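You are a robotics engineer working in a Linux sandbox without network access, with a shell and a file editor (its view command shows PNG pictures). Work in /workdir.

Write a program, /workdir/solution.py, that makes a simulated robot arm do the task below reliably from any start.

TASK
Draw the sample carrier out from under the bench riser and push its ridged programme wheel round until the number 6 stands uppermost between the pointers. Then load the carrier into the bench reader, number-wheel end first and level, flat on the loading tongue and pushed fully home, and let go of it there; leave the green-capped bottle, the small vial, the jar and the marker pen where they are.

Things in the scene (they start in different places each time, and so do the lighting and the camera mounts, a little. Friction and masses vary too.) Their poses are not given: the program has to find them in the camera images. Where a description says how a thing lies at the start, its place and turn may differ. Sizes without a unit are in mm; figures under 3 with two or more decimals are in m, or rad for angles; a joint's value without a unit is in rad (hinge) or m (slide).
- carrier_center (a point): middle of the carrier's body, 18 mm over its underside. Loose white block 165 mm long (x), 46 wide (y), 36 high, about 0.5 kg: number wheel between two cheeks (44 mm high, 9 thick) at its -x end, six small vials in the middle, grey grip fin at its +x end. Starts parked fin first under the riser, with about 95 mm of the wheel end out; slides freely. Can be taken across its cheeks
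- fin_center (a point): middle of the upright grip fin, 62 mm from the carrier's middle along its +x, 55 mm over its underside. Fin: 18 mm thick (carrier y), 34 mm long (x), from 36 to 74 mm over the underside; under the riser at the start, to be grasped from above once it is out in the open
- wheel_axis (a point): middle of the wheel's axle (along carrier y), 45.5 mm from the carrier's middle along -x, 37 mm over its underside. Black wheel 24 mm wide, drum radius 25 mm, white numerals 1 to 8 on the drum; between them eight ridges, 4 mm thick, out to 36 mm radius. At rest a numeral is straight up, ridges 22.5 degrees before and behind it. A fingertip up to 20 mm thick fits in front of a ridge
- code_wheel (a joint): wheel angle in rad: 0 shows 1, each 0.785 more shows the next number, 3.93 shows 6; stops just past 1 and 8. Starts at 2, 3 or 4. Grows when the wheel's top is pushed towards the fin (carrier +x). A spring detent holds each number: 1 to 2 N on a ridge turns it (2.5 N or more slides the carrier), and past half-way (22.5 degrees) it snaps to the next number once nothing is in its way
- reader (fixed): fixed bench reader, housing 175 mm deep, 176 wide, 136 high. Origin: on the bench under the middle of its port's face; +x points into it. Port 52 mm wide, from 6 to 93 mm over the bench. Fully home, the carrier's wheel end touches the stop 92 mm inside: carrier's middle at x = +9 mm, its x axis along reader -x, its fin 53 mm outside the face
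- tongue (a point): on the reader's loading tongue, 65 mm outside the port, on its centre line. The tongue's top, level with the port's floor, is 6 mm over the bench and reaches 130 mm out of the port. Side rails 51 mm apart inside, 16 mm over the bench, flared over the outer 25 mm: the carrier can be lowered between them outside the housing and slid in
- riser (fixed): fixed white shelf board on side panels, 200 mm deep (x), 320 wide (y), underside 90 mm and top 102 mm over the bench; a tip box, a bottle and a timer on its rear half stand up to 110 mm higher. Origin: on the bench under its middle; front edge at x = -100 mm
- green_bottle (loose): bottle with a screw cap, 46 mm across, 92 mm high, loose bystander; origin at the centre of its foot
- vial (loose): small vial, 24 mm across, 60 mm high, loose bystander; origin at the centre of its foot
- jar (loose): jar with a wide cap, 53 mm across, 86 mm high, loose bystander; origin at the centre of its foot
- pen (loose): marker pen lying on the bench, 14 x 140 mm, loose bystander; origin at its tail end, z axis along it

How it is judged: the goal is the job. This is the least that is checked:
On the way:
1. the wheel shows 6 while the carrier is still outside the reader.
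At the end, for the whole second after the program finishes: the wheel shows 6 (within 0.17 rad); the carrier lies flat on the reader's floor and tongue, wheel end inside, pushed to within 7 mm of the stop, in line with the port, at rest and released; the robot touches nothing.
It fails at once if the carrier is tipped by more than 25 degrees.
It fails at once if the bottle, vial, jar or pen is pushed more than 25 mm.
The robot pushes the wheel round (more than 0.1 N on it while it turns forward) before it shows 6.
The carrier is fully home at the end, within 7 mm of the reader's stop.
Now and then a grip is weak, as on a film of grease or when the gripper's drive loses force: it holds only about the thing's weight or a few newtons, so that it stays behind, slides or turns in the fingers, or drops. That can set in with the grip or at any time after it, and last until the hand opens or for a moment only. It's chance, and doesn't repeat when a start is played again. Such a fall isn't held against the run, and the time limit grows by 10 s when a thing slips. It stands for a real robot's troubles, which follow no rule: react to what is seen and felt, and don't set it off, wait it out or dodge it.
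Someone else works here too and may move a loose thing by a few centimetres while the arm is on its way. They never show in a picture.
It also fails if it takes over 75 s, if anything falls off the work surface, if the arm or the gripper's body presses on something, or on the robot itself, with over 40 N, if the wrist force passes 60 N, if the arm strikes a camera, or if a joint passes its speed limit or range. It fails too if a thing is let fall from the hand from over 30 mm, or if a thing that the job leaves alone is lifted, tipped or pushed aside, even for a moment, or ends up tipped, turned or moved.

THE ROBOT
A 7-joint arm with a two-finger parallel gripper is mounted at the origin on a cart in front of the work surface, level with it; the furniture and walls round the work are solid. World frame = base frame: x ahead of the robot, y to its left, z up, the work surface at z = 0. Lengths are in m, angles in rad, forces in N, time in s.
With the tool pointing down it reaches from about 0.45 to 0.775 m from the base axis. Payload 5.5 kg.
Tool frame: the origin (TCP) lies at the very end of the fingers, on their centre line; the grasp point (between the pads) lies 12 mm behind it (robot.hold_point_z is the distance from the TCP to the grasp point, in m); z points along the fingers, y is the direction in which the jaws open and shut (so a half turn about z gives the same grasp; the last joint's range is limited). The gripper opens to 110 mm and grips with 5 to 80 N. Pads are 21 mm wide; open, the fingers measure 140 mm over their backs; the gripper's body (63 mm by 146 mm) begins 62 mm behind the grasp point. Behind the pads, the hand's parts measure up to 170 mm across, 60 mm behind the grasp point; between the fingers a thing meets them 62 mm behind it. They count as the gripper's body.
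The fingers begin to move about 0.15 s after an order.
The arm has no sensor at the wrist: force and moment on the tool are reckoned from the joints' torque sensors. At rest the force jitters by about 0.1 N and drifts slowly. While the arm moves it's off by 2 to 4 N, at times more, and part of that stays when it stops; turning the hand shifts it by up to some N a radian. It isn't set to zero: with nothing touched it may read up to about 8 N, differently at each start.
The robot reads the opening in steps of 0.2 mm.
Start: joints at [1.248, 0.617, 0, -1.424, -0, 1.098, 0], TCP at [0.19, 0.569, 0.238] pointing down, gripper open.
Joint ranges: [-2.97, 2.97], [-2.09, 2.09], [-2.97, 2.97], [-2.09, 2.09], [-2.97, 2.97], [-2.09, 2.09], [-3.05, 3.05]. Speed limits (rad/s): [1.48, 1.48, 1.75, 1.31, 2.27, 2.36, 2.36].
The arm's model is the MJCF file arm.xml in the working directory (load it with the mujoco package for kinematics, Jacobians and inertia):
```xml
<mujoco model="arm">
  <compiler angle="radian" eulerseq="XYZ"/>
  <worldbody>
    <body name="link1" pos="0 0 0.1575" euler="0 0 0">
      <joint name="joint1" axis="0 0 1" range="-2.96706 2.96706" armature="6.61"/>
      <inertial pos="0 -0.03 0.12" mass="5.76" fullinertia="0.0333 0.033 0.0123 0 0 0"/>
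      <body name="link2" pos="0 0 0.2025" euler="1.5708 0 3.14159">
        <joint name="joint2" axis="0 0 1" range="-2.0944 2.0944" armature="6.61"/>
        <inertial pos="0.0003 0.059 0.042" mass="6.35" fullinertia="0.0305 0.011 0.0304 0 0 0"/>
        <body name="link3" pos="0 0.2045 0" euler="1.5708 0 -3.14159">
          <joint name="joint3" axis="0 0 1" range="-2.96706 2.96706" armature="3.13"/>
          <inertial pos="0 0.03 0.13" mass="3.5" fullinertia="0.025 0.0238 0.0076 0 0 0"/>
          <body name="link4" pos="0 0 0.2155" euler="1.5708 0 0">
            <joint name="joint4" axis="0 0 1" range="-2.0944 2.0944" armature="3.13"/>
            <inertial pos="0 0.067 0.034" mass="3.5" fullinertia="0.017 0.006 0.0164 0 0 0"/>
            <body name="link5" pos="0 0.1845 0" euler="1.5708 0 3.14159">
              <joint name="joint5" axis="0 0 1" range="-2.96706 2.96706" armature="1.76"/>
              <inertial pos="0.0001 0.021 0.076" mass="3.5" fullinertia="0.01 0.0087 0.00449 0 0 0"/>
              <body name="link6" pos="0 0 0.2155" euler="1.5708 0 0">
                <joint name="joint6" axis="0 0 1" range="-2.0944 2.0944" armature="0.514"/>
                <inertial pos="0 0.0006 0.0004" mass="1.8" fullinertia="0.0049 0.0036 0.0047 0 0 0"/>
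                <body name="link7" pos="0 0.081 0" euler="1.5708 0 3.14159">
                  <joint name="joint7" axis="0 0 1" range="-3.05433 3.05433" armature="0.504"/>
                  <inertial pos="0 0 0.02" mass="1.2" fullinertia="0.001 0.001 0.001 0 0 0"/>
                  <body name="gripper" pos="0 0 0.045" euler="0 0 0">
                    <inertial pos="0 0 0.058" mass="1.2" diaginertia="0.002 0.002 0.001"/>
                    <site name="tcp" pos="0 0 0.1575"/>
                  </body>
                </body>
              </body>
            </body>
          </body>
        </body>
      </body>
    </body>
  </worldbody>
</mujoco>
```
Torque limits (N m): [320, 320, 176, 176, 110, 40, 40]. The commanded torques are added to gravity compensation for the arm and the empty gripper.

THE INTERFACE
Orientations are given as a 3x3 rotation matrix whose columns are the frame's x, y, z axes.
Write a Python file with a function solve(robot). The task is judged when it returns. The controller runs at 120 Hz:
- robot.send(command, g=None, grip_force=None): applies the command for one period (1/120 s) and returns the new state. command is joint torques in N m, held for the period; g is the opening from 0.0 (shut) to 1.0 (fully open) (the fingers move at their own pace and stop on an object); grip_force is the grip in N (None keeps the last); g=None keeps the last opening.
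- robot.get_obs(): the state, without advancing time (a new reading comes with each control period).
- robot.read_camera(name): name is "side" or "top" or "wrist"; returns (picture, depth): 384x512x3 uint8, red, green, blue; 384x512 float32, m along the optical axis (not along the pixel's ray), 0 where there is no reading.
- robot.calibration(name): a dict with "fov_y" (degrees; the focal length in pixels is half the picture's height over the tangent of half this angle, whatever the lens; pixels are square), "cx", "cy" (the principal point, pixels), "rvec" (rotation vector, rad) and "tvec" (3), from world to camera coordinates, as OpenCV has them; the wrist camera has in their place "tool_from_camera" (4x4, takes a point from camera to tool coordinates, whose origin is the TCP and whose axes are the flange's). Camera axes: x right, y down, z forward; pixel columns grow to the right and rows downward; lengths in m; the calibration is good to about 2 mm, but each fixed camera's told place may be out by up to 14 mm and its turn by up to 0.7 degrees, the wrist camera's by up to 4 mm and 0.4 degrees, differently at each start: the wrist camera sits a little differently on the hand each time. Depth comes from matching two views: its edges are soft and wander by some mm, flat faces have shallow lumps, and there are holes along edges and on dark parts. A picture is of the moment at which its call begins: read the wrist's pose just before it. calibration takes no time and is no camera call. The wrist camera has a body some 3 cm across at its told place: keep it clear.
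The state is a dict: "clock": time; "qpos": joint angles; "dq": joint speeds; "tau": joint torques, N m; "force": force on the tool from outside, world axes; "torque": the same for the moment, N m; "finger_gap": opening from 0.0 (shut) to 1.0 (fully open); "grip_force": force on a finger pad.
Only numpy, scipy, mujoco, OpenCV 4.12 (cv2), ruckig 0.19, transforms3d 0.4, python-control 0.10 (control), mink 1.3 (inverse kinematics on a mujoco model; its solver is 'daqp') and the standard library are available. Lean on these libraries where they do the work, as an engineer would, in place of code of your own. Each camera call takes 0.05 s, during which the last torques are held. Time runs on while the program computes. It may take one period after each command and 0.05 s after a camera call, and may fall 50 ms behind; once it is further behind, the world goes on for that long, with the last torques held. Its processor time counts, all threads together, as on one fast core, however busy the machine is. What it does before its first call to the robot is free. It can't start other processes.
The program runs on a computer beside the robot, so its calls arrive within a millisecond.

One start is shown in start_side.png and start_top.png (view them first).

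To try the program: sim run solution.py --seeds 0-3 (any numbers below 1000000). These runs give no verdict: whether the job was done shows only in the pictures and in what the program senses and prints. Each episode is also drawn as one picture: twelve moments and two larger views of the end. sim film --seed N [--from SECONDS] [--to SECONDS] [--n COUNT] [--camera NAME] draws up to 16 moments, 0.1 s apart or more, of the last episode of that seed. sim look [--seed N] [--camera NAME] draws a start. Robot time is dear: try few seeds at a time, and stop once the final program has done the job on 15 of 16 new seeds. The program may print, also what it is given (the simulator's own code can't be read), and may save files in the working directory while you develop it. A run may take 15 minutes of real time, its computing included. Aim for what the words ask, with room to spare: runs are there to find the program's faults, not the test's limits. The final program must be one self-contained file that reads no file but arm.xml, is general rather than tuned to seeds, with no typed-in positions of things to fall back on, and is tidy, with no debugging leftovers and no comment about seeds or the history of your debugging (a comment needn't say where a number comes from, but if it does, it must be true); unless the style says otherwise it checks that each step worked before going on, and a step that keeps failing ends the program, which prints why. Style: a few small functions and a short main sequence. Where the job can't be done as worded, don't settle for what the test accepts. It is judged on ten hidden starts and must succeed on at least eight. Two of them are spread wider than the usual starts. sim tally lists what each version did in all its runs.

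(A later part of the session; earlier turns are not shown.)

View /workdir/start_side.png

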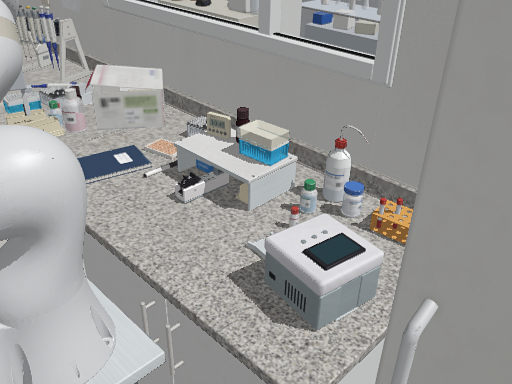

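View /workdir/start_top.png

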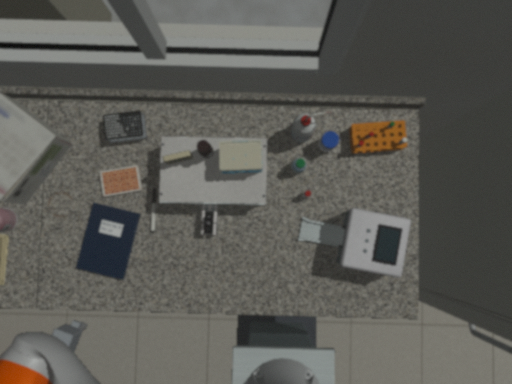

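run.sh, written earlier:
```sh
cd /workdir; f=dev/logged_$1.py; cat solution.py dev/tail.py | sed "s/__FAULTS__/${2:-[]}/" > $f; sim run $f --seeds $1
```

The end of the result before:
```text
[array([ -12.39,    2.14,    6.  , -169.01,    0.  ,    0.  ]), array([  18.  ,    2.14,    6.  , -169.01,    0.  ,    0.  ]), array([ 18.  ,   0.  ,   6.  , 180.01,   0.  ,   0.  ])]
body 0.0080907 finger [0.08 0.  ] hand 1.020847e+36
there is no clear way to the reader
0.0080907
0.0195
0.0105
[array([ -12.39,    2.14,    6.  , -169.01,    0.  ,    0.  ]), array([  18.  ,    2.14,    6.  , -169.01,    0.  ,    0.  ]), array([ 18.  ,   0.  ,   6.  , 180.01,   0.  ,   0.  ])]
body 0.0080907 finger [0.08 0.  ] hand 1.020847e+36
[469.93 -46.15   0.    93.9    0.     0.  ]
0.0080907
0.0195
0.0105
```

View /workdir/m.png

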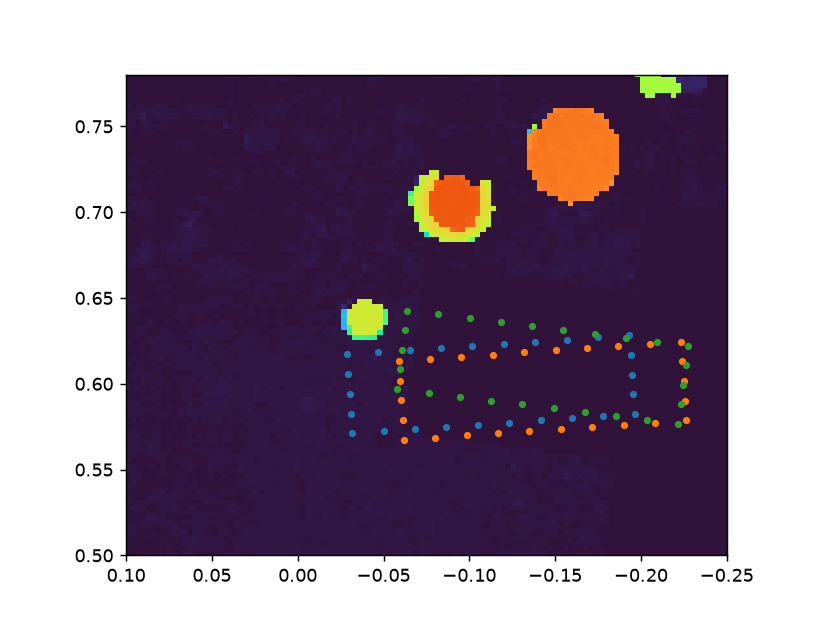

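```bash
cd /workdir && cat solution.py
```

```bash
cd /workdir && cat dev/run.sh; bash dev/run.sh 201 2>&1 | tail -40; sim tally | tail -8
```

```text
"""Draw the sample carrier out, turn its wheel to 6 and load it into the reader.

Poses are 4x4 matrices in metres. The "hand" frame is the tool frame turned over, so that its
z axis points up; the wrist camera sits on its -x side. The carrier's frame lies in the middle
of its underside. Things are found by fitting their known shapes to depth pictures.
"""
import cv2
import mujoco
import numpy as np
from ruckig import ControlInterface, InputParameter, Ruckig, Trajectory
from scipy.spatial.transform import Rotation

cv2.setNumThreads(1)


class Failure(Exception):
    """A step could not be done."""


# ---------------------------------------------------------------- geometry

def pose(x=0., y=0., z=0., yaw=0., pitch=0., roll=0.):
    T = np.eye(4)
    T[:3, :3] = Rotation.from_euler('ZYX', [yaw, pitch, roll]).as_matrix()
    T[:3, 3] = x, y, z
    return T


def coords(T):
    """x, y, z, yaw, pitch, roll of a pose."""
    return np.r_[T[:3, 3], Rotation.from_matrix(T[:3, :3]).as_euler('ZYX')]


def level(T, z=0.):
    """The same place and heading, level at height z."""
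    x, y, _, yaw, _, _ = coords(T)
    return pose(x, y, z, yaw)


def apply(T, points):
    return points @ T[:3, :3].T + T[:3, 3]


def distance(A, B):
    return np.linalg.norm(A[:3, 3] - B[:3, 3])


inv = np.linalg.inv
TURN_OVER = np.diag([1., -1., -1., 1.])

WANTED_NUMBER = 6
HALF_LENGTH, HALF_WIDTH = .0825, .023               # carrier
WHEEL_X, DRUM_TOP = -.0455, .062
FULL_GAP, CHEEK_GAP, FIN_GAP = .11, .046, .018
CHEEK_OPENING, FIN_OPENING = CHEEK_GAP + .022, FIN_GAP + .02
FIN_GRIP = pose(.059, 0, .042)                      # hand in the carrier's frame
WHEEL_VIEW = pose(WHEEL_X - .032, 0, .082, np.pi)
CARRY_HEIGHT = .0215                                # over the rails, under the port's top
PORT_LIP = .004                                     # the port's frame stands out of the face
HOME = pose(.009, 0, .006, np.pi)                   # carrier in the reader's frame
TONGUE_VIEW = pose(-.15, 0, .13, np.pi)             # hand in the reader's frame
MIN_RADIUS, MAX_RADIUS = .421, .77                  # reach with the hand upright
LOW = .008                                          # anything higher is an obstacle
ATTEMPTS = 4

# Hand stiffness along x, y, z (N/m) and about them (N m/rad).
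STIFF = np.array([6000, 6000, 6000, 250, 250, 120.])
SLIDING = np.array([4000, 4000, 800, 25, 25, 120.])
SEATING = np.array([2500, 700, 2000, 40, 40, 12.])
YIELDING = np.array([2500, 2500, 2000, 40, 4, 40.])


# ---------------------------------------------------------------- arm

class Arm:
    """Cartesian impedance control of the hand; joint 3 is kept at zero."""

    def __init__(self, robot):
        self.model = mujoco.MjModel.from_xml_path('arm.xml')
        self.model.opt.gravity[:] = 0
        self.data = mujoco.MjData(self.model)
        self.robot, self.opening, self.squeeze = robot, FULL_GAP, 70.
        self.sense()
        self.relax(STIFF)

    def sense(self):
        self.obs = self.robot.get_obs()
        self.data.qpos[:], self.data.qvel[:] = self.obs['qpos'], self.obs['dq']
        mujoco.mj_forward(self.model, self.data)
        self.hand = np.eye(4)
        self.hand[:3, :3] = self.data.site_xmat[0].reshape(3, 3) @ TURN_OVER[:3, :3]
        self.hand[:3, 3] = self.data.site_xpos[0]
        self.gap = FULL_GAP * self.obs['finger_gap']

    def relax(self, stiffness):
        """Change the stiffness and stay where the hand now is."""
        self.stiffness, self.target = stiffness, self.unwrapped(self.hand)

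    @staticmethod
    def unwrapped(T):
        """Coordinates of a hand pose, with the yaw that the last joint can reach."""
        c = coords(T)
        bearing = np.arctan2(c[1], c[0])
        c[3] = bearing - (bearing - c[3]) % (2 * np.pi)
        return c

    def tick(self, rate=np.zeros(6), accel=np.zeros(6)):
        """One control period towards self.target, which moves at the given rate."""
        self.sense()
        m, d, dq = self.model, self.data, self.obs['dq']
        J, dJ, M = np.zeros((7, 7)), np.zeros((7, 7)), np.zeros((7, 7))
        mujoco.mj_jacSite(m, d, J[:3], J[3:6], 0)
        mujoco.mj_jacDot(m, d, dJ[:3], dJ[3:6], self.hand[:3, 3], m.site_bodyid[0])
        J[6, 2] = 1
        mujoco.mj_fullM(m, d, M)
        goal = pose(*self.target)
        axes = np.eye(7)
        axes[:3, :3] = axes[3:6, 3:6] = goal[:3, :3]
        to_twist = np.eye(7, 6)
        to_twist[3:6, 3:6] = pose(yaw=self.target[3])[:3, 2::-1]
        turn = cv2.Rodrigues(goal[:3, :3] @ self.hand[:3, :3].T)[0].ravel()
        error = np.r_[self.target[:3] - self.hand[:3, 3], turn, -d.qpos[2]]
        Jinv = inv(J)
        mass = Jinv.T @ M @ Jinv
        root_k = axes * np.sqrt(np.r_[self.stiffness, 800]) @ axes.T
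        values, vectors = np.linalg.eigh(inv(root_k) @ mass @ inv(root_k))
        damping = 1.6 * root_k @ (vectors * np.sqrt(values)) @ vectors.T @ root_k
        spring = root_k @ root_k @ error + damping @ (to_twist @ rate - J @ dq)
        self.push = spring[:3]
        torque = J.T @ (spring + mass @ (to_twist @ accel - dJ @ dq)) + d.qfrc_bias
        self.robot.send(torque, self.opening / FULL_GAP, self.squeeze)
        self.sense()

    def wait(self, seconds):
        end = self.obs['clock'] + seconds
        while self.obs['clock'] < end:
            self.tick()

    def move(self, T, speed=.25, max_force=25., holding=None):
        """Move in a straight line. Brakes and returns False if the hand has to push with more
        than max_force, or as soon as holding(steady) turns false; steady tells whether the
        speed will stay as it is for long enough to take a picture."""
        start = self.target.copy()
        span = self.unwrapped(T) - start
        radii = np.hypot(*(start[:2] + np.linspace(0, 1, 20)[:, None] * span[:2]).T)
        last_joint = np.arctan2(T[1, 3], T[0, 3]) - (start + span)[3] - np.pi
        if radii.min() < MIN_RADIUS - .005 or radii.max() > MAX_RADIUS or abs(last_joint) > 3.01:
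            raise Failure('the next move is out of the reach of the arm')
        if radii.max() > .66:                       # the elbow turns fast near full stretch
            speed = min(speed, .16)
        size = np.array([np.linalg.norm(span[:3]), np.linalg.norm(span[3:])]) + 1e-4
        plan, path = InputParameter(1), Trajectory(1)
        plan.target_position = [1.]
        plan.max_velocity = [min([speed, min(1.6, 10 * speed)] / size)]
        plan.max_acceleration = [min([1., 4.] / size)]
        plan.max_jerk = [min([8., 30.] / size)]
        Ruckig(1).calculate(plan, path)
        self.sense()
        began, free = self.obs['clock'], True
        while True:
            t = min(self.obs['clock'] - began, path.duration)
            (s,), (v,), (a,) = path.at_time(t)
            self.target = start + s * span
            self.tick(v * span, a * span)
            if t == path.duration:
                return free
            steady = v > 0 and np.isclose(path.at_time(min(t + .06, path.duration))[1][0], v, .03)
            if free and (np.linalg.norm(self.push) > max_force or holding and not holding(steady)):
                self.sense()
                state = path.at_time(min(self.obs['clock'] - began, path.duration))
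                plan.current_position, plan.current_velocity, plan.current_acceleration = state
                plan.control_interface = ControlInterface.Velocity
                plan.max_jerk = [3 * plan.max_jerk[0]]
                Ruckig(1).calculate(plan, path)
                began, free = self.obs['clock'], False
            self.sense()

    def go(self, T, speed=.25):
        """A move that should touch nothing."""
        if not self.move(T, speed):
            raise Failure('the hand ran into something')

    def rise(self, z):
        if self.target[2] < z - .002:
            self.go(level(pose(*self.target), z))

    def set_gap(self, opening):
        self.opening = opening
        self.wait(.45)


# ---------------------------------------------------------------- shapes and pictures

class Shape:
    """A thing's visible form as MJCF geoms in mm, and the bands of height (m) that mark it."""

    def __init__(self, geoms, bands, cell):
        self.model = mujoco.MjModel.from_xml_string(
            f'<mujoco><default><geom type="box"/></default><worldbody>{geoms}</worldbody></mujoco>')
        self.data = mujoco.MjData(self.model)
        mujoco.mj_forward(self.model, self.data)
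        self.bands, self.cell = bands, cell
        steps = np.arange(-.26, .26, .002)
        plan = np.stack(np.meshgrid(steps, steps, [0.]), -1)[:, :, 0]
        plan[..., 2] = np.maximum(100 * (1 - self.cast([0, 0, 100], plan - [0, 0, 100])), 0)
        solid = plan[plan[..., 2] > 0]
        self.low, self.high = solid.min(0) * [1, 1, 0], solid.max(0)
        self.radius = np.hypot(*solid.T[:2]).max() + .02
        heights = height_map(plan.reshape(-1, 3), self.radius, cell)
        with_margin = cv2.dilate(np.float32(heights > 0), np.ones((9, 9)))
        self.template = (2 * self.layers(heights) - 1) * with_margin[..., None]

    def cast(self, origin, rays):
        """How far along each ray the shape is met, in ray lengths; inf if it is missed."""
        n = rays.size // 3
        hit = np.zeros(n)
        mujoco.mj_multiRay(self.model, self.data, 1e3 * np.array(origin, float),
                           1e3 * rays.astype(float).ravel(), None, 1, -1,
                           np.zeros(n, np.int32), hit, None, n, 1e9)
        return np.where(hit < 0, np.inf, hit).reshape(rays.shape[:-1])

    def layers(self, heights):
        return np.float32(np.dstack([(heights > a) & (heights < b) for a, b in self.bands]))


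def height_map(points, radius, cell):
    """Highest point in each cell of a square grid round the origin; rows run along y."""
    half = round(radius / cell)
    index = np.rint(points[:, :2] / cell).astype(int) + half
    inside = ((index >= 0) & (index <= 2 * half)).all(1)
    heights = np.zeros((2 * half + 1,) * 2, np.float32)
    np.maximum.at(heights, (index[inside, 1], index[inside, 0]), np.float32(points[inside, 2]))
    return heights


CARRIER = Shape(
    '<geom pos="37 0 18" size="45.5 23 18"/>'
    '<geom pos="62 0 53" size="16.5 8.5 17"/> <geom pos="62 0 72" size="13.5 6 2"/>'
    '<geom type="cylinder" pos="-45.5 0 37" size="25 12" euler="90 0 0"/>'
    + ''.join(f'<geom pos="-45 {y} 22" size="37.5 4.5 22"/>' for y in (-18.5, 18.5))
    + ''.join(f'<geom type="cylinder" pos="{x} {y} 36" size="5 2"/>'
              for x in (.5, 16.5, 32.5) for y in (-11, 11))
    + ''.join(f'<geom pos="-45.5 0 37" size="2 12 36" euler="0 {22.5 + 45 * i} 0"/>'
              for i in range(4)),
    bands=[(.024, .088), (.053, .088), (.06, .088)], cell=.003)
READER = Shape(
    '<geom pos="-19 0 3" size="111 31 3"/> <geom pos="87.5 0 114.5" size="87.5 88 21.5"/>'
    + ''.join(f'<geom pos="87.5 {57 * s} 47" size="87.5 31 47"/>'
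              f'<geom pos="-52.5 {28.5 * s} 8" size="52.5 3 8"/>'
              f'<geom pos="-117.5 {31.5 * s} 8" size="12.8 3 8" euler="0 0 {-13.5 * s}"/>'
              for s in (-1, 1)),
    bands=[(.0035, .02), (.116, .15)], cell=.005)
HOUSING = Shape('<geom pos="0 0 68" size="87.5 88 68"/>', bands=[(.116, .15)], cell=.006)
RISER = Shape('<geom pos="0 0 96" size="100 160 6"/>', bands=[(.088, .116)], cell=.006)


class View:
    """One picture with its depth, and the poses of the camera and the hand when it was taken."""

    def __init__(self, picture, depth, lens, camera, hand=None):
        self.picture, self.camera, self.hand = picture, camera, hand
        self.raw_depth, self.depth = depth, depth.copy()
        self.focal = depth.shape[0] / 2 / np.tan(np.radians(lens['fov_y']) / 2)
        self.centre = np.array([lens['cx'], lens['cy']])
        rows, columns = np.indices(depth.shape, np.float32)
        self.rays = np.dstack([(columns - lens['cx']) / self.focal,
                               (rows - lens['cy']) / self.focal, np.ones_like(rows)])

    def points(self, frame=np.eye(4), step=1):
        """The surface seen, in the given frame, without the smear along depth edges."""
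        smooth = cv2.medianBlur(self.depth, 3)
        nearest = cv2.erode(np.where(smooth > 0, smooth, 9), np.ones((7, 7)))
        jump = cv2.dilate(smooth, np.ones((3, 3))) - nearest
        good = ((smooth > 0) & (jump < .035 * smooth + .004))[::step, ::step]
        return apply(inv(frame) @ self.camera,
                     self.rays[::step, ::step][good] * smooth[::step, ::step][good, None])

    def project(self, points):
        local = apply(inv(self.camera), points)
        return self.focal * local[..., :2] / np.maximum(local[..., 2:], .01) + self.centre

    def window(self, shape, T):
        """The part of the picture round a shape at pose T."""
        corners = np.stack(np.meshgrid(*zip(shape.low, shape.high)), -1).reshape(-1, 3)
        pixels = self.project(apply(T, corners))
        size = self.depth.shape[::-1]
        left, top = np.clip(pixels.min(0) - 14, 0, np.subtract(size, 8)).astype(int)
        right, bottom = np.clip(pixels.max(0) + 14, [left + 8, top + 8], size).astype(int)
        return np.s_[top:bottom, left:right]

    def render(self, shape, T, window):
        local = inv(T) @ self.camera
        return np.float32(shape.cast(local[:3, 3], self.rays[window] @ local[:3, :3].T))

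    def depth_of_height(self, z, window):
        return np.float32((z - self.camera[2, 3]) / (self.rays[window] @ self.camera[2, :3]))


def bench_correction(points, tolerance):
    """The small motion that brings the bench, as it was seen, to z = 0."""
    design, plane = np.c_[points[:, :2], np.ones(len(points))], np.zeros(3)
    plane[2] = np.median(points[abs(points[:, 2]) < 2 * tolerance, 2])
    for band in tolerance * np.array([1, .5, .25, .15]):
        near = abs(points[:, 2] - design @ plane) < band
        if near.sum() < 500:
            raise Failure('the bench is not in view')
        plane = np.linalg.lstsq(design[near], points[near, 2], rcond=None)[0]
    return pose(z=-plane[2], pitch=plane[0], roll=-plane[1])


def misfit(seen, expected):
    """Share of a shape's smooth, unhidden faces that are not seen at the expected depth."""
    expected = np.minimum(expected, 9)
    smooth = cv2.morphologyEx(expected, cv2.MORPH_GRADIENT, np.ones((7, 7))) < .009
    hidden = cv2.dilate(np.uint8((seen > 0) & (seen < expected - .02) & (expected < 9)),
                        np.ones((7, 7)))
    wrong = abs(seen - expected)[smooth & (expected < 9) & (seen > 0) & (hidden == 0)] > .003
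    return wrong.mean() if wrong.size > 200 else None


SEGMENTS = {'a': (0, 0, 1, 0), 'b': (1, 0, 1, 1), 'c': (1, 1, 1, 2), 'd': (0, 2, 1, 2),
            'e': (0, 1, 0, 2), 'f': (0, 0, 0, 1), 'g': (0, 1, 1, 1)}
NUMERALS = {1: 'bc', 2: 'abdeg', 3: 'abcdg', 4: 'bcfg', 5: 'acdfg', 6: 'acdefg', 7: 'abc',
            8: 'abcdefg'}


def read_number(view, carrier):
    """The seven-segment numeral on top of the wheel, or None if it isn't clear."""
< truncated lines 329-582 >
... * yaw)


def box_gap(T, half_x, half_y, places):
    p = seen_from(T, places)
    return np.hypot(np.maximum(abs(p.real) - half_x, 0), np.maximum(abs(p.imag) - half_y, 0))


def tongue_gap(scene, places):
    return box_gap(scene.reader @ pose(-.065), .066, .037, places)


def housing_gap(scene, places):
    """Distance from the reader's housing. It counts double, as its pose is well known."""
    return 2 * box_gap(scene.reader @ pose(.0875), .0875 + PORT_LIP, .091, places)


def sweep(start, end, grip, steps=16):
    """Hand places and the carrier's headings while the hand goes straight from spot to spot."""
    s = np.linspace(0, 1, steps)[:, None, None]
    a, b = (np.atleast_1d(place + grip[0, 3] * np.exp(1j * yaw))[:, None]
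            for place, yaw in (start, end))
    turn = np.angle(np.exp(1j * np.atleast_1d(end[1] - start[1])))[:, None]
    return a + s * (b - a), np.exp(1j * (np.atleast_1d(start[1])[:, None] + s * turn))


def leg_cost(scene, start, end, grip, lifted):
    """How long and how tight a leg is; inf if it meets an obstacle or leaves the arm's reach."""
    hand, heading = sweep(start, end, grip)
    body = hand + (CARRIER_OUTLINE - grip[0, 3]) * heading
    fingers = np.array([1j, -1j]) * ((FIN_GAP if lifted else CHEEK_OPENING) / 2 + .015)
    gap = np.inf
    for places, underside in ((body, LOW), (hand + fingers * heading, grip[2, 3] - .003),
                              (hand + HAND_OUTLINE * heading, grip[2, 3] + .068)):
        nearest = np.minimum(scene.clearance(underside)(places), housing_gap(scene, places))
        gap = np.minimum(gap, nearest.min(2))
        scene.arm.tick()
    to_tongue = tongue_gap(scene, body).min(2)
    length = (abs(hand[-1] - hand[0]) + abs(np.angle(heading[-1] / heading[0])) / 5)[:, 0]
    if lifted:
        # A carrier that slips while it is askew over the rails comes to lie badly.
        askew = abs(seen_from(scene.reader, body).imag).max(2) - HALF_WIDTH - .003
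        risk = 1 + 12 * (to_tongue == 0) * np.clip(askew / .02, 0, 1)
    else:
        gap, risk = np.minimum(gap, to_tongue), .2
    risk = risk + 15 * np.maximum(1 - gap / ROOM, 0) ** 2
    cost = length * risk.mean(0) + 3 * np.maximum(1 - gap / .014, 0).max(0)
    blocked = (gap < np.minimum(gap[0], .002)) | (abs(hand[..., 0]) < MIN_RADIUS - .003)
    return np.where(blocked.any(0), np.inf, cost)


def way_in(scene):
    """Poses of the carrier that end where it can be lowered between the rails.

    That is just outside the port if there is room. If something stands too close behind the
    tongue, the wheel end is put into the port at a slant and the fin end is then swung in.
    """
    low = scene.clearance(LOW)

    def nose_at(depth, side=0., slant=0.):
        return scene.reader @ pose(depth, side, HOME[2, 3], np.pi + slant) @ pose(HALF_LENGTH)

    def room(poses):
        scene.arm.tick()
        legs = (sweep(spot_of(a), spot_of(b), FIN_GRIP, 6) for a, b in zip(poses, poses[1:]))
        return min(low(hand + (CARRIER_OUTLINE - FIN_GRIP[0, 3]) * heading).min()
                   for hand, heading in legs)

    ways = [(min(room(2 * [nose_at(-gap)]), 2 * (gap - PORT_LIP)), [nose_at(-gap)])
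            for gap in (.012, .01, .008, .006)]
    if max(score for score, _ in ways) < .01:
        for depth in np.arange(-.002, .023, .004):
            for slant in np.radians([-17, -14, -11, -8, -5, 5, 8, 11, 14, 17]):
                widening = (depth + PORT_LIP) * np.tan(slant)
                if abs(widening) < .005:            # the port is 6 mm wider than the carrier
                    outside = -2 * PORT_LIP - HALF_WIDTH * abs(np.sin(slant))
                    poses = [nose_at(outside, widening / 2, slant),
                             nose_at(depth, widening / 2, slant), nose_at(depth)]
                    ways.append((min(room(poses), .012) - abs(widening) / 2, poses))
    poses = max(ways, key=lambda way: way[0])[1]
    if room(poses[:1] + poses) < .003:
        raise Failure("something stands too close to the reader's tongue")
    return poses


def best_stop(scene, start, end, grip, lifted):
    """The best level pose for the carrier on its way from start to end. It gets there in the
    given grip, slid or lifted, and goes on from there lifted by the fin."""
    out, side, turn = (a.ravel() for a in np.meshgrid(
        np.arange(0, .29, .025), np.arange(-6, 7) * .025, np.radians([-50, -30, -15, 0, 15])))
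    place, yaw = spot_of(end)
    places, yaws = place + (out + 1j * side) * np.exp(1j * yaw), yaw + turn
    places, yaws = np.append(places, spot_of(start)[0]), np.append(yaws, spot_of(start)[1])
    fin, wheel = (places + T[0, 3] * np.exp(1j * yaws) for T in (FIN_GRIP, WHEEL_VIEW))
    radius = abs(fin) if lifted else np.minimum(abs(fin), abs(wheel)) - .015
    last_joint = np.pi - np.angle(np.exp(1j * yaws) / fin)
    usable = (radius > MIN_RADIUS) & (last_joint < 2.9)
    stops = places[usable], yaws[usable]
    cost = (leg_cost(scene, spot_of(start), stops, grip, lifted)
            + leg_cost(scene, stops, spot_of(end), FIN_GRIP, True)
            + (0 if lifted else 1.5 * np.maximum(MIN_RADIUS + .035 - radius[usable], 0)))
    if not np.isfinite(cost).any():
        raise Failure('there is no clear way to the reader')
    best = cost.argmin()
    return pose(stops[0][best].real, stops[0][best].imag, 0, stops[1][best])


def cheek_grip(scene):
    """A grip across the carrier, as near its middle as the riser lets the hand come."""
    place, yaw = spot_of(scene.carrier)
    tall = scene.clearance(.088)
    for x in np.arange(0, -.076, -.005):
        if tall(place + (x + HAND_OUTLINE) * np.exp(1j * yaw)).min() > .015:
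            break
    return pose(x, 0, .02, np.pi)


def drawn_out(scene, grip):
    """How far the carrier can usefully be drawn along its own axis in this grip, and whether
    it is then clear of the riser."""
    place, yaw = spot_of(scene.carrier)
    pulls, across = np.arange(0, .2, .004), 1j * np.linspace(-HALF_WIDTH, HALF_WIDTH, 5)
    nose, tail, hand = (place + (point - pulls[:, None]) * np.exp(1j * yaw)
                        for point in (across - HALF_LENGTH, across + HALF_LENGTH, grip[0, 3]))
    ahead = np.minimum(scene.clearance(LOW)(nose), tongue_gap(scene, nose)).min(1)
    behind = scene.clearance(.088)(tail).min(1)
    possible = (ahead > .005) & (abs(hand[:, 0]) > MIN_RADIUS + .001)
    n = 0
    while n + 1 < len(pulls) and possible[n + 1] and behind[n] < .028:
        n += 1
    can_grip_further = grip[0, 3] < -.01
    return level(scene.carrier) @ pose(-pulls[n]), behind[n] > (.015 if can_grip_further else .003)


def within_reach(T):
    """A hand pose, moved away from the base if it is too close to it."""
    T = T.copy()
    T[:2, 3] *= max(1, (MIN_RADIUS + .004) / np.hypot(*T[:2, 3]))
    return T


# ---------------------------------------------------------------- steps

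def survey(arm, scene):
    """Find things roughly with the top camera, then more closely with the wrist camera."""
    riser, housing = scene.overview()
    scene.carrier = riser @ pose(-.1125)        # where to search: the riser's front edge
    x = np.clip(max(scene.carrier[0, 3], housing[0, 3]) - .11, MIN_RADIUS + .03, MAX_RADIUS - .17)
    y = .65 * scene.carrier[1, 3] + .35 * housing[1, 3]
    arm.go(pose(x, y, .2, np.pi), speed=.4)
    low = scene.snap()
    arm.rise(.36)
    scene.calibrate(low, scene.snap())
    view = scene.snap()
    sides = [scene.search(view, READER, housing @ pose(yaw=np.pi / 2 * k) @ pose(-.0875), .05,
                          (-6, -3, 0, 3, 6)) for k in range(4)]
    scene.reader = max(sides, key=lambda side: side[1])[0]
    scene.find_tongue(view)
    scene.carrier, _ = scene.search(view, CARRIER, scene.carrier, .12, np.arange(-32, 33, 4))
    scene.find_carrier()


def hover(arm, scene, offset):
    """Bring the hand to an offset from the carrier, following it if it has been moved."""
    def goal():
        return within_reach(level(scene.carrier, scene.carrier[2, 3]) @ offset)
    for _ in range(ATTEMPTS):
        arm.go(goal())
        view = scene.find_carrier()
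        if distance(arm.hand, goal()) < .008:
            return view
    raise Failure('the carrier does not keep still')


def close_on(arm, scene, grip, width):
    """Go down to a grip on the carrier and shut the fingers; False if it isn't there."""
    if not arm.move(scene.carrier @ grip, .06, 15):
        return False
    if not between_rails(scene):
        scene.find_carrier()
    if distance(arm.hand, scene.carrier @ grip) > .005:
        return False
    arm.set_gap(0)
    return abs(arm.gap - width) < .003


def let_go(arm, opening):
    arm.relax(arm.stiffness)
    arm.set_gap(opening)
    arm.relax(STIFF)


def draw_out(arm, scene):
    """Slide the carrier by its cheeks from under the riser to a spot near the reader."""
    arm.opening = CHEEK_OPENING
    for _ in range(ATTEMPTS):
        hover(arm, scene, pose(-.06, 0, .085, np.pi))
        grip = cheek_grip(scene)
        pulled, clear = drawn_out(scene, grip)
        stop = best_stop(scene, pulled, way_in(scene)[0], grip, lifted=False) if clear else pulled
        arm.go(level(scene.carrier @ grip, .08))
        if close_on(arm, scene, grip, CHEEK_GAP):
            arm.stiffness = SLIDING
            holding = scene.watch(scene.snap(), CHEEK_GAP)
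            if arm.move(pulled @ grip, .11, 30, holding):
                arm.move(stop @ grip, .11, 30, holding)
            scene.carrier = level(arm.hand @ inv(grip))
        let_go(arm, CHEEK_OPENING)
        arm.rise(.085)
        scene.find_carrier()
        x, y, _, yaw, _, _ = coords(inv(stop) @ scene.carrier)
        if clear and np.hypot(x, y) < .012 and abs(yaw) < .1:
            return
        print('The carrier is not out yet; taking it again.')
    raise Failure('the carrier could not be drawn out')


def turn_wheel(arm, scene):
    """Push one ridge at a time over the top with the shut fingers, reading the wheel between."""
    arm.opening = 0
    viewpoint = WHEEL_VIEW
    for _ in range(10):
        number = read_number(hover(arm, scene, viewpoint), scene.carrier)
        print('The wheel shows', number or 'no clear number')
        if number == WANTED_NUMBER:
            return
        if number is None:
            viewpoint = pose(z=.012) @ viewpoint
            continue
        way = np.sign(WANTED_NUMBER - number)
        # The fingertip rises as the ridge's tip does, so that it hardly rubs on it.
        for x, z, speed in ((-.031, .078, .2), (-.030, .0635, .06), (-.005, .068, .05),
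                            (-.006, .08, .1)):
            if not arm.move(scene.carrier @ pose(WHEEL_X + way * x, 0, z, np.pi), speed, 10):
                arm.rise(WHEEL_VIEW[2, 3])
                break
    raise Failure(f'the wheel could not be set to {WANTED_NUMBER}')


def go_over_tongue(arm, scene):
    arm.rise(TONGUE_VIEW[2, 3])
    arm.go(within_reach(scene.reader @ TONGUE_VIEW))


def between_rails(scene):
    """Whether the carrier lies flat on the tongue, in line with the port."""
    x, y, z, yaw, pitch, roll = coords(inv(scene.reader @ HOME) @ scene.carrier)
    return x < .135 and abs(y) < .005 and abs(z) < .003 and np.abs([yaw, pitch, roll]).max() < .05


def take_fin(arm, scene):
    """Grip the fin. A carrier that lies tilted may be leaning on a finger and would fall over
    if the hand left it, so that is gripped afresh where it is."""
    x, y, z, _, pitch, _ = coords(inv(arm.hand) @ scene.carrier @ FIN_GRIP)
    tilted = scene.carrier[2, 2] < np.cos(.04)
    if tilted and abs(x) < .028 and abs(y) < .012 and z > -.032:
        arm.move(arm.hand @ pose(x, 0, z, 0, pitch), .04, 12)
        arm.set_gap(0)
        scene.carrier = arm.hand @ inv(FIN_GRIP)
        return abs(arm.gap - FIN_GAP) < .003
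    if arm.opening != FIN_OPENING:
        arm.set_gap(FIN_OPENING)
    if np.hypot(x, y) > .008 or z < -.03:
        above = pose(z=.063) @ FIN_GRIP
        arm.rise(above[2, 3])
        if between_rails(scene):
            arm.go(scene.carrier @ above)
        else:
            hover(arm, scene, above)
    return close_on(arm, scene, FIN_GRIP, FIN_GAP)


def carry(arm, scene):
    """Lift the held carrier just over the rails and lower it between them."""
    way = way_in(scene)
    stop, landing = best_stop(scene, scene.carrier, way[0], FIN_GRIP, lifted=True), way[-1]
    for goals, speed in (([scene.carrier], .05), ([stop, way[0]], .1), (way, .025)):
        grip, holding = scene.fin_grip()
        for goal in goals:
            if not (holding and arm.move(level(goal, CARRY_HEIGHT) @ grip, speed, 22, holding)):
                return False
    arm.stiffness = SEATING
    if arm.move(landing @ pose(z=.006) @ grip, .025, 15, holding):
        arm.move(landing @ grip, .01, 15)
    scene.carrier = arm.hand @ inv(grip)
    return between_rails(scene)


def push_home(arm, scene):
    """Slide the held carrier along the tongue until it meets the stop."""
    arm.stiffness = SEATING
    holding = scene.watch(scene.snap(), FIN_GAP)
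    grip, home = inv(level(scene.carrier, HOME[2, 3])) @ arm.hand, scene.reader @ HOME
    if distance(home, scene.carrier) < .008 or arm.move(home @ pose(.005) @ grip, .07, 25, holding):
        arm.move(home @ pose(-.012) @ grip, .012, 17)
    scene.carrier = arm.hand @ inv(grip)


def set_down(arm, scene):
    """Lower a badly held carrier until it rests, and ease the fingers off the fin."""
    if abs(arm.gap - FIN_GAP) < .003:
        arm.stiffness = YIELDING
        arm.move(level(arm.hand, FIN_GRIP[2, 3]), .015, 12)
    if arm.opening == 0:
        scene.carrier = arm.hand @ inv(FIN_GRIP)
    let_go(arm, max(arm.opening, FIN_GAP + .008))


def load(arm, scene):
    """Take the carrier by its fin into the reader, let go, and see that it is home."""
    scene.may_tilt = True
    arm.opening = FIN_OPENING
    go_over_tongue(arm, scene)
    view = scene.snap()
    scene.find_tongue(view)
    scene.note_obstacles(view)
    for _ in range(ATTEMPTS + 1):
        if take_fin(arm, scene) and (between_rails(scene) or carry(arm, scene)):
            push_home(arm, scene)
            let_go(arm, FIN_OPENING)
            go_over_tongue(arm, scene)
        else:
            print('The carrier slipped or caught; taking it again.')
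            set_down(arm, scene)
        scene.find_carrier()
        if between_rails(scene):
            short = (inv(scene.reader @ HOME) @ scene.carrier)[0, 3]
            print(f'The carrier is {1e3 * max(short, 0):.1f} mm short of the stop.')
            if short < .003:
                return
    raise Failure('the carrier could not be loaded')


def solve(robot):
    arm = Arm(robot)
    scene = Scene(arm)
    try:
        survey(arm, scene)
        draw_out(arm, scene)
        turn_wheel(arm, scene)
        load(arm, scene)
        print('Done.')
    except Failure as reason:
        print('Stopped:', reason)
    arm.wait(.2)
```

```text
cd /workdir; f=dev/logged_$1_$$.py; cat solution.py dev/tail.py | sed "s/__FAULTS__/${2:-[]}/" > $f; sim run $f --seeds $1
seed 201: ran (42.19 s, 0.34 s of it while the program computed)
  peaks (forces smoothed over 0.04 s; joint_speed as a share of its limit): {'wrist_N': 16.96, 'joint_speed': 0.7}
  printed:
    The wheel shows 4
    The wheel shows 5
    The wheel shows 6
    The carrier is 0.0 mm short of the stop.
    Done.
    data/run_22751355 t=40.9
seed 201 drawn, picture: /workdir/pics/film_41_201.png
1 run
version 13, dev/logged_13_2360.py: 1 runs, on seeds 13; peak wrist force 17 N, highest fall 3 mm, largest shift of a thing to be left alone 1 mm
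version 14, solution.py: 12 runs, on seeds 100-111; peak wrist force 18 N, highest fall 0 mm, largest shift of a thing to be left alone 1 mm
version 15, dev/logged_107-108_2752.py: 2 runs, on seeds 107-108; peak wrist force 17 N, highest fall 0 mm, largest shift of a thing to be left alone 1 mm
version 16, dev/logged_201_3027.py: 2 runs, on seeds 107,201; peak wrist force 17 N, highest fall 0 mm, largest shift of a thing to be left alone 1 mm
version 17, solution.py: 4 runs, on seeds 200-203; peak wrist force 17 N, highest fall 0 mm, largest shift of a thing to be left alone 1 mm
version 18, dev/logged_201_3121.py: 1 runs, on seeds 201; peak wrist force 10 N, highest fall 0 mm, largest shift of a thing to be left alone 1 mm
version 19, dev/logged_201_3235.py: 1 runs, on seeds 201; peak wrist force 17 N, highest fall 0 mm, largest shift of a thing to be left alone 1 mm
The program as it stands hasn't run.
```

View /workdir/pics/film_41_201.png

```bash
cd /workdir && sed -n 325,590p solution.py; awk 'length>100' solution.py; cat dev/ends.py
```

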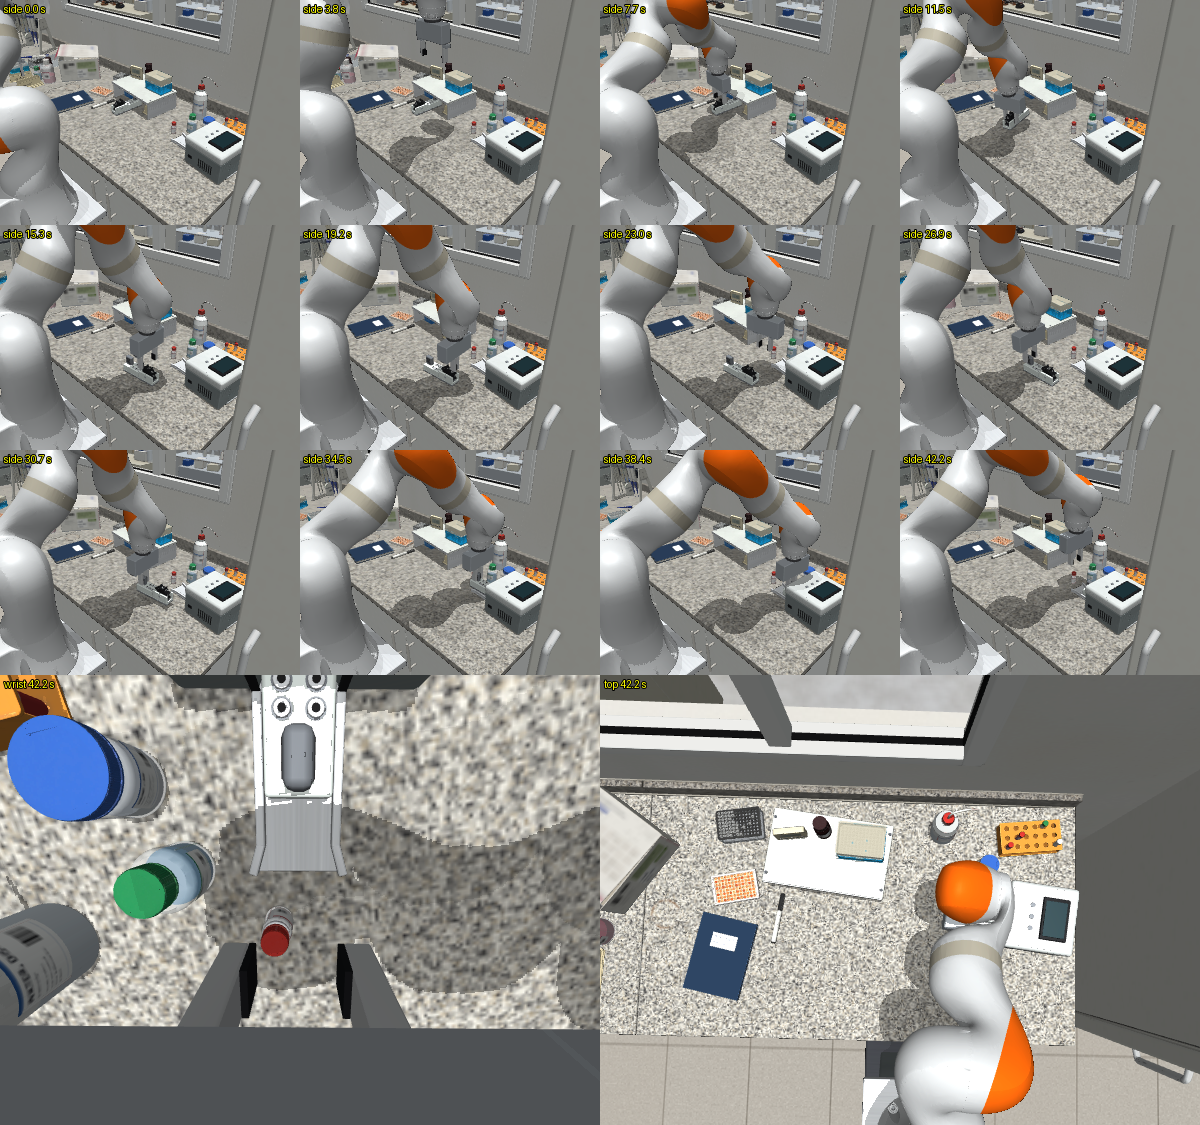

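```text


def read_number(view, carrier):
    """The seven-segment numeral on top of the wheel, or None if it isn't clear."""
    down, right = np.mgrid[-38:38, -32:32] / 4000
    spots = np.dstack([WHEEL_X - down, -right, np.full_like(down, DRUM_TOP)])
    pixels = np.float32(view.project(apply(carrier, spots)))
    patch = cv2.remap(np.float32(view.picture[..., 1]), pixels, None, cv2.INTER_LINEAR)
    # Keep the thin bright strokes alone, equally bright in light and shadow.
    patch = cv2.morphologyEx(cv2.GaussianBlur(np.log(patch + 15), (0, 0), 1), cv2.MORPH_TOPHAT,
                             np.ones((15, 15)))
    patch = np.clip(patch / patch.max(), .2, .6)
    scores = {}
    for number, lit in NUMERALS.items():
        glyph = np.zeros((58, 46), np.float32)
        for x0, y0, x1, y1 in map(SEGMENTS.get, lit):
            glyph[5 + 20 * y0:13 + 20 * y1, 6 + 26 * x0:14 + 26 * x1] = 1
        glyph = cv2.GaussianBlur(glyph, (0, 0), 1.5)
        scores[number] = cv2.matchTemplate(patch, glyph, cv2.TM_CCOEFF_NORMED).max()
    second, best = sorted(scores, key=scores.get)[-2:]
    return best if scores[best] > max(.65, scores[second] + .02) else None


# ---------------------------------------------------------------- perception

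IN_PLANE = 0, 1, 5                                  # shifts along x and y, turn about z


class Scene:
    """What the cameras have shown: the carrier, the reader and the obstacles on the bench."""

    MAP_RADIUS, MAP_CELL = .9, .003

    def __init__(self, arm):
        self.arm, self.lens = arm, arm.robot.calibration('wrist')
        self.mount, self.depth_scale = TURN_OVER @ self.lens['tool_from_camera'], 1.
        self.heights = height_map(np.zeros((0, 3)), self.MAP_RADIUS, self.MAP_CELL)
        self.carrier = self.reader = None
        self.may_tilt = False                       # until it is lifted, the carrier lies flat

    def overview(self):
        """Rough poses of the riser and the reader's housing, from the top camera."""
        lens = self.arm.robot.calibration('top')
        camera = np.eye(4)
        camera[:3, :3], camera[:3, 3] = cv2.Rodrigues(lens['rvec'])[0], lens['tvec']
        view = View(*self.arm.robot.read_camera('top'), lens, inv(camera))
        view.camera = bench_correction(view.points(step=3), .035) @ view.camera
        workspace = pose(x=(MIN_RADIUS + MAX_RADIUS) / 2)
        return (self.search(view, RISER, workspace, .4, np.arange(-60, 61, 5))[0],
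                self.search(view, HOUSING, workspace, .5, np.arange(-45, 45, 6))[0])

    def read_wrist(self):
        picture, depth = self.arm.robot.read_camera('wrist')
        return picture, depth * self.depth_scale

    def snap(self):
        """A wrist picture taken at rest, with the hand blanked out and the bench at z = 0."""
        self.arm.wait(.08)
        hand, half_gap = self.arm.hand, self.arm.gap / 2
        view = View(*self.read_wrist(), self.lens, hand @ self.mount, hand)
        self.arm.tick()
        blank = np.zeros(view.depth.shape, np.uint8)
        # The two fingers and the gripper's body, as boxes in the hand's frame.
        for xs, ys, zs in (((-.0105, .0105), (half_gap, half_gap + .015), (0, .08)),
                           ((-.0105, .0105), (-half_gap, -half_gap - .015), (0, .08)),
                           ((-.025, .025), (-.1, .1), (.076, .1))):
            corners = np.stack(np.meshgrid(xs, ys, zs), -1).reshape(-1, 3)
            pixels = np.int32(view.project(apply(hand, corners)))
            cv2.fillConvexPoly(blank, cv2.convexHull(pixels), 1)
        view.depth[cv2.dilate(blank, np.ones((11, 11))) > 0] = 0
        z = view.points(step=6)[:, 2]
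        if (abs(z) < .003).sum() > 300:
            view.camera[2, 3] -= np.median(z[abs(z) < .003])
        return view

    def calibrate(self, low, high):
        """Correct the wrist camera from two views at different heights: the scale of its depth
        and its height and tilt by the bench, the rest by the faces of the open fingers."""
        near, far = (bench_correction(v.points(step=3), .012) @ v.camera for v in (low, high))
        scale = (high.hand - low.hand)[2, 3] / (far - near)[2, 3]
        if abs(scale - 1) > .04:
            raise Failure("the wrist camera's depth does not agree with the arm's motion")
        self.depth_scale = float(scale)
        far[2, 3] *= scale
        view = View(None, high.raw_depth * self.depth_scale, self.lens, far)
        x, y, z = view.points(high.hand).T
        fronts, insides = [], []
        for side in (-1, 1):
            beyond_pad = side * y - self.arm.gap / 2
            finger = (z > .032) & (z < .052) & (abs(beyond_pad - .007) < .014)
            front, inside = finger & (abs(x + .0105) < .006), finger & (abs(x - .003) < .005)
            if min(front.sum(), inside.sum()) < 50:
                raise Failure('the wrist camera does not see the fingers')
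            fronts.append(np.median(x[front]))
            insides.append(np.median(y[inside]))
        fix = pose(-.0105 - np.mean(fronts), -np.mean(insides), 0,
                   (fronts[1] - fronts[0]) / (self.arm.gap + .018))
        self.mount = fix @ inv(high.hand) @ far

    def search(self, view, shape, guess, reach, turns):
        """Pose and score of the best match of a shape's plan view near a guess; turns are
        in degrees."""
        heights = height_map(view.points(guess), reach + shape.radius, shape.cell)
        layers = shape.layers(cv2.morphologyEx(heights, cv2.MORPH_CLOSE, np.ones((2, 2))))
        size, found = len(shape.template), []
        for turn in turns:
            self.arm.tick()
            spin = cv2.getRotationMatrix2D((size // 2,) * 2, -float(turn), 1)
            scores = cv2.matchTemplate(layers, cv2.warpAffine(shape.template, spin, (size,) * 2),
                                       cv2.TM_CCORR)
            _, score, _, place = cv2.minMaxLoc(scores)
            found.append((score, *(np.array(place) - len(scores) // 2) * shape.cell, turn))
        score, x, y, turn = max(found)
        return guess @ pose(x, y, 0, np.radians(turn)), score

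    def fit(self, view, shape, T, heights, free=range(6)):
        """Refine a pose by matching rendered to seen depth between two heights. free picks
        among shifts along and turns about the shape's axes. None if the match is poor."""
        free = list(free)
        for blur in [7, 6, 5, 4, 3, 2] + 10 * [1.5]:
            self.arm.tick()
            window = view.window(shape, T)
            floor, ceiling = (view.depth_of_height(z, window) for z in heights)
            seen = np.minimum(view.depth[window], floor)
            covered = cv2.dilate(np.uint8((seen > 0) & (seen < ceiling)), np.ones((7, 7)))
            valid = np.float32((seen > 0) & (covered == 0))
            model = np.clip(view.render(shape, T, window), ceiling, floor)
            weight, residual, expected, solid = (
                cv2.GaussianBlur(a, (0, 0), blur)
                for a in (valid, valid * (seen - model), model, np.float32(model < floor - .001)))
            use = (weight > .6) & (solid > .03)
            use[1::2] = False
            if use.sum() < 200:
                return None
            # Robust Gauss-Newton step; normal is the change in depth per shift of the surface.
            slope_v, slope_u = (g[use] for g in np.gradient(expected))
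            rays, depth = view.rays[window][use], cv2.erode(model, np.ones((5, 5)))[use]
            local = inv(T) @ view.camera
            flow = -view.focal / depth * np.array([slope_u, slope_v])
            normal = np.c_[flow.T, solid[use] - (flow.T * rays[:, :2]).sum(1)] @ local[:3, :3].T
            J = np.c_[normal, np.cross(apply(local, rays * depth[:, None]), normal)][:, free]
            r = residual[use] / weight[use]
            spread = blur ** 2 * (.001 ** 2 + slope_u ** 2 + slope_v ** 2)
            w = 1 / (spread + r ** 2 / 4)
            step = np.zeros(6)
            step[free] = np.linalg.solve(J.T * w @ J + 1e3 * np.eye(len(free)), J.T * w @ r)
            T = T @ pose(*step[:3], *step[:2:-1])
            if blur < 2 and (abs(step) < np.repeat([1e-4, 1e-3], 3)).all():
                break
        wrong = misfit(seen * valid, np.where(model < floor - .001, model, np.inf))
        return T if wrong is not None and wrong < .1 else None

    def fit_carrier(self, view, guess):
        heights = .02, max(guess[2, 3], 0) + .086
        if self.may_tilt:
            return self.fit(view, CARRIER, guess, heights)
        return self.fit(view, CARRIER, level(guess), heights, IN_PLANE)

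    def find_carrier(self):
        """Update the pose of the loose carrier, from higher up if need be; returns the view."""
        for height, reach in ((0, .06), (.16, .08), (.28, .12)):
            self.arm.rise(height)
            view = self.snap()
            found = self.fit_carrier(view, self.carrier)
            if found is None:
                guess = level(self.carrier)
                guess, _ = self.search(view, CARRIER, guess, reach, np.arange(-32, 33, 4))
                found = self.fit_carrier(view, guess)
            if found is not None:
                self.carrier = found
                self.note_obstacles(view)
                return view
        raise Failure('the carrier is not to be seen')

    def find_tongue(self, view):
        found = self.fit(view, READER, self.reader, (.002, .03), IN_PLANE)
        if found is None:
            raise Failure("the reader's tongue is not to be seen")
        self.reader = found

    def note_obstacles(self, view):
        """Add a view to the height map, and take the reader and the carrier out of it."""
        seen = height_map(view.points(), self.MAP_RADIUS, self.MAP_CELL)
        _, blobs, stats, _ = cv2.connectedComponentsWithStats(np.uint8(seen > LOW))
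        seen[stats[blobs, cv2.CC_STAT_AREA] < 10] = 0       # specks left by depth edges
        self.heights = np.maximum(self.heights, seen)
        for T, half_x, half_y, top in (
                (self.reader @ pose(-.07), .07, .046, .022),
                (self.reader @ pose(.0875), .102, .102, .15),
                (self.carrier, HALF_LENGTH + .01, HALF_WIDTH + .01, self.carrier[2, 3] + .088)):
            corners = np.c_[[-1, 1, 1, -1], [-1, -1, 1, 1], np.zeros(4)] * [half_x, half_y, 0]
            cells = np.rint((apply(T, corners)[:, :2] + self.MAP_RADIUS) / self.MAP_CELL)
            inside = cv2.fillConvexPoly(np.zeros(self.heights.shape, np.uint8), np.int32(cells), 1)
            self.heights[(inside > 0) & (self.heights < top)] = 0
        self.arm.tick()

    def clearance(self, height):
        """A function from places (x + iy) to their distance from anything above a height."""
        free = np.uint8(self.heights <= height)
        gaps = self.MAP_CELL * (cv2.distanceTransform(free, cv2.DIST_L2, 5) - .5)

        def lookup(places):
            index = (places + self.MAP_RADIUS * (1 + 1j)) / self.MAP_CELL + (.5 + .5j)
            row, column = index.imag.astype(int), index.real.astype(int)
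            return gaps.take(row * len(gaps) + column, mode='clip')
        return lookup

    def watch(self, view, width):
        """A test, for use under way, that the carrier sits in the hand as it does in view."""
        arm, window = self.arm, view.window(CARRIER, self.carrier)
        before = cv2.medianBlur(view.depth[window], 5)
        before[abs(before - view.render(CARRIER, self.carrier, window)) > .008] = np.inf
        due = arm.obs['clock'] + .15

        def holding(steady):
            nonlocal due
            if abs(arm.gap - width) > .003 or arm.obs['grip_force'] < arm.squeeze / 3:
                return False
            if arm.obs['clock'] < due or not steady:
                return True
            due = arm.obs['clock'] + .15
            return (misfit(self.read_wrist()[1][window], before) or 0) < .06
        return holding

    def fin_grip(self):
        """The hand's pose on the held carrier and a watch on it; Nones if it has slipped."""
        view = self.snap()
        found = self.fit_carrier(view, view.hand @ inv(FIN_GRIP))
        if found is None:
            return None, None
        self.carrier, grip = found, inv(found) @ view.hand
        if distance(grip, FIN_GRIP) > .008 or abs(coords(grip)[3:]).max() > .06:
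            return None, None
        return grip, self.watch(view, FIN_GAP)


# ---------------------------------------------------------------- planning in the bench plane
# A place is a complex number x + iy; a spot is a (place, yaw) pair for the carrier.

def outline(half_x, half_y, nx, ny):
    along, across = np.linspace(-half_x, half_x, nx), np.linspace(-half_y, half_y, ny)[1:-1]
    half = np.r_[along + 1j * half_y, half_x + 1j * across]
    return np.r_[half, -half]


CARRIER_OUTLINE = outline(HALF_LENGTH, HALF_WIDTH, 10, 5)
HAND_OUTLINE = outline(.032, .085, 2, 5)
ROOM = .035                                         # clearance that counts as ample


def spot_of(T):
    x, y, _, yaw, _, _ = coords(T)
    return np.array(x + 1j * y), np.array(yaw)


def seen_from(T, places):
    origin, yaw = spot_of(T)
    return (places - origin) * np.exp(-1j * yaw)


def box_gap(T, half_x, half_y, places):
    p = seen_from(T, places)
    return np.hypot(np.maximum(abs(p.real) - half_x, 0), np.maximum(abs(p.imag) - half_y, 0))


def tongue_gap(scene, places):
import cv2,sys,glob,numpy as np
ims=[]
for s in range(int(sys.argv[1]),int(sys.argv[2])+1):
    im=cv2.imread(sorted(glob.glob(f'pics/film_*_{s}.png'))[-1])[675:]; im=cv2.resize(im,None,fx=.8,fy=.8); cv2.putText(im,str(s),(400,30),0,1,(0,0,255),2); ims.append(im)
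cv2.imwrite('m.png',np.vstack([np.hstack(ims[i:i+2]) for i in range(0,len(ims),2)]))
```

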